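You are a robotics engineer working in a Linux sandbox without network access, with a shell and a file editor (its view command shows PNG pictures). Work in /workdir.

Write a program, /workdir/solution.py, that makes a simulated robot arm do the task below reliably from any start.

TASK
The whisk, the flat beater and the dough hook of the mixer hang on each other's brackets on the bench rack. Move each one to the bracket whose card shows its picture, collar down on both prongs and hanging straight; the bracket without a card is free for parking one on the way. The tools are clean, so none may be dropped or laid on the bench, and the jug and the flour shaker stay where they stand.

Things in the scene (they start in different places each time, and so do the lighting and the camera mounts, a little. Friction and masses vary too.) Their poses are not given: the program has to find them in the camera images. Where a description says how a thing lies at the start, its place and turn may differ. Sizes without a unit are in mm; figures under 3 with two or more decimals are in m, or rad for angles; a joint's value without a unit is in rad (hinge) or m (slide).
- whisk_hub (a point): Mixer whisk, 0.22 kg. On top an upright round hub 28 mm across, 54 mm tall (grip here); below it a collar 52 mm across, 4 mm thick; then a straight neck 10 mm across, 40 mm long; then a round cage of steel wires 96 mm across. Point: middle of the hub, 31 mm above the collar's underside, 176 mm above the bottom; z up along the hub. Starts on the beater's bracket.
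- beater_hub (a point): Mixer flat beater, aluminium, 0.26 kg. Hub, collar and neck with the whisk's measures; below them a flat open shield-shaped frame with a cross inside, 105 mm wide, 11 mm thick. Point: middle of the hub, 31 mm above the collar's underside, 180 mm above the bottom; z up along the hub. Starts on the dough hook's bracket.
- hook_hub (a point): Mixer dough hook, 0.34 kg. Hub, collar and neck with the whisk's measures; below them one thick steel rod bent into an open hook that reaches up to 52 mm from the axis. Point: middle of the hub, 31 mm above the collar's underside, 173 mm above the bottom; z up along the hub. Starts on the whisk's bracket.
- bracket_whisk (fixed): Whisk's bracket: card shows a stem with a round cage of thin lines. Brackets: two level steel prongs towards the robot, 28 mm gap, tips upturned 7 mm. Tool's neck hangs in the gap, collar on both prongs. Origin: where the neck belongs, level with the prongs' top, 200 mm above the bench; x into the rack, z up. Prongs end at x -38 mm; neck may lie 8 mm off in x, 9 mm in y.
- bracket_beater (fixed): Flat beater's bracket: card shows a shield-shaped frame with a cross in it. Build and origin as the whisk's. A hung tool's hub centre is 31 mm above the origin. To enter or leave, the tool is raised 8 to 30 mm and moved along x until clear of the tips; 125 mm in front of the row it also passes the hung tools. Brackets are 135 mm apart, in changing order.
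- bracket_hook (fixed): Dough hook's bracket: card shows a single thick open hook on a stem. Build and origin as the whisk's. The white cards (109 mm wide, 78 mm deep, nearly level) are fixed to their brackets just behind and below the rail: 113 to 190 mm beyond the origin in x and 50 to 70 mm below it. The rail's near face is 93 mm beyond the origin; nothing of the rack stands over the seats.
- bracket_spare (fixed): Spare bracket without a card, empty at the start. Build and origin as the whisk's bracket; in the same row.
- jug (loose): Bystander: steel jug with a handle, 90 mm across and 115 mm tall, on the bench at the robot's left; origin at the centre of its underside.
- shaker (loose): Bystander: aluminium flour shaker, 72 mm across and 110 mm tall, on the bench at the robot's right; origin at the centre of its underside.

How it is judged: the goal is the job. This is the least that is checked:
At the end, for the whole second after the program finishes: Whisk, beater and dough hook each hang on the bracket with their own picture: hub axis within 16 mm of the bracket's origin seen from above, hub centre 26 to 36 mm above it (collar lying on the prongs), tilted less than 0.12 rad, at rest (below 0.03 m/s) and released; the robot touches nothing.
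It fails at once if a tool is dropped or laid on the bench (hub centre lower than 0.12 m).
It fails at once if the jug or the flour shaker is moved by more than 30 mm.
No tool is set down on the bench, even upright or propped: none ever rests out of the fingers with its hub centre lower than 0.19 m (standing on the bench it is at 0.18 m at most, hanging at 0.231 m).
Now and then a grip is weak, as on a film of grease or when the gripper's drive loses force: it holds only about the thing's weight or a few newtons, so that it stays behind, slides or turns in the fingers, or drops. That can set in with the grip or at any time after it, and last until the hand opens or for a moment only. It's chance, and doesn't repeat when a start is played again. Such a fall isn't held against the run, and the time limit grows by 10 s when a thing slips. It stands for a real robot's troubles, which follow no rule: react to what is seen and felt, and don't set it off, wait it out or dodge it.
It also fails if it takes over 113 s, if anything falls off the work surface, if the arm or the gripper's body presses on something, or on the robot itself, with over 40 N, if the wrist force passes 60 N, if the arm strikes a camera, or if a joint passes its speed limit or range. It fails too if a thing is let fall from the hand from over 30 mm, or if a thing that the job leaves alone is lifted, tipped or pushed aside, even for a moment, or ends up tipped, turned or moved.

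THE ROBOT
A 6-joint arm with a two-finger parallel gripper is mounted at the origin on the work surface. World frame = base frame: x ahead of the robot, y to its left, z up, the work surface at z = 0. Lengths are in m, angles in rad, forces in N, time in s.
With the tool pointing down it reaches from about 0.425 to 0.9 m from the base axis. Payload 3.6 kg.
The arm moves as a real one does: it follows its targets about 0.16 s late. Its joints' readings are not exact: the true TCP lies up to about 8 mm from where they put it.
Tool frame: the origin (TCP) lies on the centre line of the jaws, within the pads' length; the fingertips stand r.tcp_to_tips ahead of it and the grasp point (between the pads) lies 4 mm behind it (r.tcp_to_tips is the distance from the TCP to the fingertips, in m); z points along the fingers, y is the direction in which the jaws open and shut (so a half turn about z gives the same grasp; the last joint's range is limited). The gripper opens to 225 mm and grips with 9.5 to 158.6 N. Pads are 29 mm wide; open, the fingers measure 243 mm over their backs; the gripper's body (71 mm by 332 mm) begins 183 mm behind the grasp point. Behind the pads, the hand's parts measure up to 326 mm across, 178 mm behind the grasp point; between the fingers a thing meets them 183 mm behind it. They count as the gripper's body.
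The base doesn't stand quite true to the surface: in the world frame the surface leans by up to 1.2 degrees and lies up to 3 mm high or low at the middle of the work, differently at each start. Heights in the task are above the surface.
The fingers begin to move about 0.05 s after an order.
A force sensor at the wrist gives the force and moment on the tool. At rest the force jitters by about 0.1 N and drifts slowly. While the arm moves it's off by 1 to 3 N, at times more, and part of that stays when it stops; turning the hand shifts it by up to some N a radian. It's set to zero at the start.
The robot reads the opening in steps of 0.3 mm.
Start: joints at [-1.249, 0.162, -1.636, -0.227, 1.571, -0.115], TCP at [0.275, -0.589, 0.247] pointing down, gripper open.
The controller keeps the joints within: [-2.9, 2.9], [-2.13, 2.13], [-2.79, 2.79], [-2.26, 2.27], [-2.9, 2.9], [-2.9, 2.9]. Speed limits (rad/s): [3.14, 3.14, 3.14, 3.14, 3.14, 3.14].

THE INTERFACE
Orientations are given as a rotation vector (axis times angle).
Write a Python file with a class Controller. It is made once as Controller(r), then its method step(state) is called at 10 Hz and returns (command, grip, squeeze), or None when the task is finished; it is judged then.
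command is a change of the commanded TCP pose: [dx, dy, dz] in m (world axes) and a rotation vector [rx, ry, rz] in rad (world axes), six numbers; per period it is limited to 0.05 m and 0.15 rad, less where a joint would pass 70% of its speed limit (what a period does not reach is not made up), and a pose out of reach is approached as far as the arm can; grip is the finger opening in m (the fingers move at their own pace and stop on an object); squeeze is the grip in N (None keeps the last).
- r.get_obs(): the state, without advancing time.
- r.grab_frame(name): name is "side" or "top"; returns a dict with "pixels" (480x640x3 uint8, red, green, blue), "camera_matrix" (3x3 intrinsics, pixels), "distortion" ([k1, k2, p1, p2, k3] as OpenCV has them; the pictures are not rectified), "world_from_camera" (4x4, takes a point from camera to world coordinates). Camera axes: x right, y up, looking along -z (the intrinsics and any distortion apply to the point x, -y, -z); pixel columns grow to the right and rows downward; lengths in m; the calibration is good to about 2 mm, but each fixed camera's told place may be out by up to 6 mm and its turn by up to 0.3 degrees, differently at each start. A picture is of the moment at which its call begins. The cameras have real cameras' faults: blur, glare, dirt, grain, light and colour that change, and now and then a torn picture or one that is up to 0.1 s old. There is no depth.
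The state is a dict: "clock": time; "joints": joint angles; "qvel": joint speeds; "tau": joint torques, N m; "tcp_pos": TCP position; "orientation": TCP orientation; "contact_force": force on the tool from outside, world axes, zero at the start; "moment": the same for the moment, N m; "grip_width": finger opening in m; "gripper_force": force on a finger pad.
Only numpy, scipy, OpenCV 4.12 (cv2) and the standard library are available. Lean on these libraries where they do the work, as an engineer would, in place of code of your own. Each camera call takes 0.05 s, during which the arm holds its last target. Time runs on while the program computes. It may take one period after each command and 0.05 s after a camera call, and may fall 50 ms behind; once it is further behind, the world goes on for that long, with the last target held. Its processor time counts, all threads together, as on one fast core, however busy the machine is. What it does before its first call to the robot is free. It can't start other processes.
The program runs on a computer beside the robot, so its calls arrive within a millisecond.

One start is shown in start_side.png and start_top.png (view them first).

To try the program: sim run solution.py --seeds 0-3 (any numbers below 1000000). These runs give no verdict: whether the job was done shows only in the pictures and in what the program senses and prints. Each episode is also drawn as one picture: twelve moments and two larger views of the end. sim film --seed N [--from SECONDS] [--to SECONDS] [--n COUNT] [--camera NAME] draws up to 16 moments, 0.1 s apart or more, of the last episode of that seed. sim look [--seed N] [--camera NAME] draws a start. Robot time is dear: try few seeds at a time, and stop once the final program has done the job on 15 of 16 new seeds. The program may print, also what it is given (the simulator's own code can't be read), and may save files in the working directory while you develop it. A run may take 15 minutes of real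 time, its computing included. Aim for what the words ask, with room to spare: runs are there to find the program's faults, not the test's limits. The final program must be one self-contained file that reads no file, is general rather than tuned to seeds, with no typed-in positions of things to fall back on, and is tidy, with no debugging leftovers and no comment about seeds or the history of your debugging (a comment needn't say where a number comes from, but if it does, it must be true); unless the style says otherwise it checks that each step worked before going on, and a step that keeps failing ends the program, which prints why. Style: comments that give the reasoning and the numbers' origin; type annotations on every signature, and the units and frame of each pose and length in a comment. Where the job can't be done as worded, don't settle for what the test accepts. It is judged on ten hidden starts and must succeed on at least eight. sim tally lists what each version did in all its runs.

View /workdir/start_side.png

View /workdir/start_top.png

```bash
cd /workdir; ls -la; sim --help; sim run --help; sim look --help; sim film --help; nproc; python3 -c "import cv2,scipy,sys;print(cv2.__version__,scipy.__version__,sys.version)"
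```

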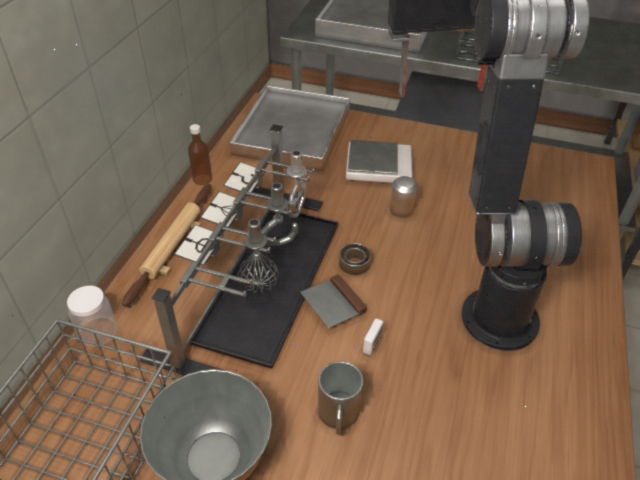

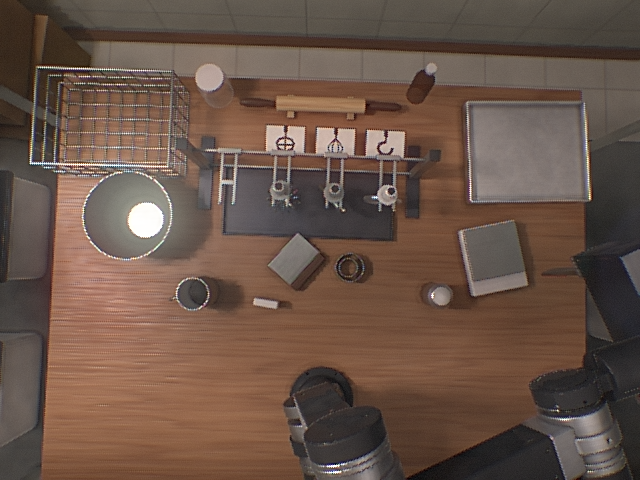

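```text
total 828
drwxr-xr-x  3 agent agent   4096 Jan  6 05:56 .
drwxr-xr-x 23 root  root    4096 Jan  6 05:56 ..
drwxr-xr-x  2 agent agent   4096 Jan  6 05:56 pics
-rw-r--r--  1 agent agent 363367 Jan  1  1970 start_side.png
-rw-r--r--  1 agent agent 467657 Jan  1  1970 start_top.png
usage: sim [-h] {run,look,film,tally} ...

positional arguments:
  {run,look,film,tally}

options:
  -h, --help            show this help message and exit
usage: sim run [-h] [--seeds SEEDS] [--film] program

positional arguments:
  program

options:
  -h, --help     show this help message and exit
  --seeds SEEDS
  --film
usage: sim look [-h] [--seed SEED] [--camera CAMERA]

options:
  -h, --help       show this help message and exit
  --seed SEED
  --camera CAMERA
usage: sim film [-h] [--seed SEED] [--from START] [--to STOP] [--n N]
                [--camera CAMERA]

options:
  -h, --help       show this help message and exit
  --seed SEED
  --from START
  --to STOP
  --n N
  --camera CAMERA
4
4.12.0 1.16.1 3.13.15 (main, Aug  5 2026, 12:25:43) [GCC 15.3.0]
```

```bash
cd /workdir; mkdir -p data; cat > probe.py <<'E'
import numpy as np, pickle, time, os
class Controller:
    def __init__(s, r):
        s.r=r; s.fr=[]; s.n=0
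        print([a for a in dir(r) if not a.startswith('_')], r.tcp_to_tips)
    def step(s, st):
        s.fr.append({k:s.r.grab_frame(k) for k in ('top','side')})
        s.n+=1
        if s.n==5:
            n=len(os.listdir('/workdir/data'))
            pickle.dump((s.fr,st),open('/workdir/data/p%d_%d.pkl'%(n,os.getpid()),'wb'))
            print(n,st)
            for k in ('top','side'):
                print({a:b for a,b in s.fr[0][k].items() if a!='pixels'})
            return None
        return np.zeros(6),0.225,None
E
sim run probe.py --seeds 0-1; ls data pics; sim tally
```

```text
seed 0: ran (2.2 s)
  peaks (forces smoothed over 0.04 s; joint_speed as a share of its limit): {'wrist_N': 0.27, 'joint_speed': 0.0}
  printed:
    ['Unreachable', 'get_obs', 'grab_frame', 'tcp_to_tips'] 0.008
    0 {'clock': 0.8, 'joints': array([-1.24929695,  0.16183518, -1.63629374, -0.22643415,  1.57080518,
           -0.11529652]), 'qvel': array([ 0.0011418 , -0.00076163, -0.00013439, -0.0021482 , -0.00037702,
           -0.00015749]), 'tau': array([-2.38879699e-01, -6.35134121e+01,  4.86623076e+01, -1.10992359e+01,
           -8.11703979e-02,  4.79362379e-02]), 'tcp_pos': array([ 0.27490806, -0.58871946,  0.24604058]), 'orientation': array([-2.64949971e+00,  1.68705423e+00,  1.08636358e-03]), 'contact_force': array([-0.14699016,  0.03452593,  0.50392046]), 'moment': array([-0.0093767 , -0.01467129, -0.00433396]), 'gripper_force': 0.0, 'grip_width': 0.22479600000000002}
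    {'camera_matrix': array([[431.4       ,   0.        , 329.14666667],
           [  0.        , 430.93333333, 240.1       ],
           [  0.        ,   0.        ,   1.        ]]), 'distortion': array([-5.457e-02,  6.415e-02,  2.800e-04, -1.000e-05, -2.073e-02]), 'world_from_camera': array([[ 0.01108928,  0.99638319, -0.0842471 ,  0.36539037],
           [-0.99986894,  0.0100552 , -0.01268875, -0.01269594],
           [-0.01179574,  0.08437677,  0.9963641 ,  1.30484015],
           [ 0.        ,  0.        ,  0.        ,  1.        ]])}
    {'camera_matrix': array([[606.26666667,   0.        , 319.56666667],
           [  0.        , 605.74666667, 234.35333333],
           [  0.        ,   0.        ,   1.        ]]), 'distortion': array([0., 0., 0., 0., 0.]), 'world_from_camera': array([[-0.95222251,  0.20578978, -0.22566093,  0.1327302 ],
           [-0.30534625, -0.65601584,  0.69022235,  1.01324827],
           [-0.00599644,  0.72614997,  0.68751019,  1.1587445 ],
           [ 0.        ,  0.        ,  0.        ,  1.        ]])}
seed 1: ran (2.2 s)
  peaks (forces smoothed over 0.04 s; joint_speed as a share of its limit): {'wrist_N': 0.29, 'joint_speed': 0.0}
  printed:
    ['Unreachable', 'get_obs', 'grab_frame', 'tcp_to_tips'] 0.008
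    1 {'clock': 0.8, 'joints': array([-1.24931496,  0.16183573, -1.63630083, -0.22642217,  1.57077945,
           -0.11530116]), 'qvel': array([-3.61002085e-05, -4.36908698e-04, -2.24839341e-03, -3.97818357e-05,
           -2.90161715e-04,  1.29750650e-03]), 'tau': array([ 8.32283365e-01, -6.40580555e+01,  4.07858000e+01, -1.09919232e+01,
           -2.87383203e-02, -6.74259327e-02]), 'tcp_pos': array([ 0.27488572, -0.58872009,  0.24603326]), 'orientation': array([-2.64949484e+00,  1.68707599e+00,  1.13575257e-03]), 'contact_force': array([0.05735645, 0.03035525, 0.27417666]), 'moment': array([-0.0082204 ,  0.00275   , -0.00335908]), 'gripper_force': 0.0, 'grip_width': 0.22479600000000002}
    {'camera_matrix': array([[431.4       ,   0.        , 329.14666667],
           [  0.        , 430.93333333, 240.1       ],
           [  0.        ,   0.        ,   1.        ]]), 'distortion': array([-5.457e-02,  6.415e-02,  2.800e-04, -1.000e-05, -2.073e-02]), 'world_from_camera': array([[ 0.01473437,  0.99735319, -0.07120046,  0.38556942],
           [-0.99954897,  0.01655549,  0.02505521,  0.02391261],
           [ 0.02616765,  0.07079917,  0.9971473 ,  1.28547549],
           [ 0.        ,  0.        ,  0.        ,  1.        ]])}
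    {'camera_matrix': array([[606.26666667,   0.        , 319.56666667],
           [  0.        , 605.74666667, 234.35333333],
           [  0.        ,   0.        ,   1.        ]]), 'distortion': array([0., 0., 0., 0., 0.]), 'world_from_camera': array([[-0.95975341,  0.201458  , -0.19567337,  0.1677253 ],
           [-0.280443  , -0.65025463,  0.70605994,  1.02476969],
           [ 0.01500391,  0.73251866,  0.68058158,  1.14430885],
           [ 0.        ,  0.        ,  0.        ,  1.        ]])}
seed 0 drawn, picture: /workdir/pics/film_2_0.png
seed 1 drawn, picture: /workdir/pics/film_2_1.png
2 run
data:
p0_873.pkl
p1_874.pkl

pics:
film_2_0.png
film_2_1.png
version 1, probe.py: 2 runs, on seeds 0-1; peak wrist force 0 N, highest fall 0 mm, largest shift of a thing to be left alone 0 mm
The program as it stands hasn't run.
```

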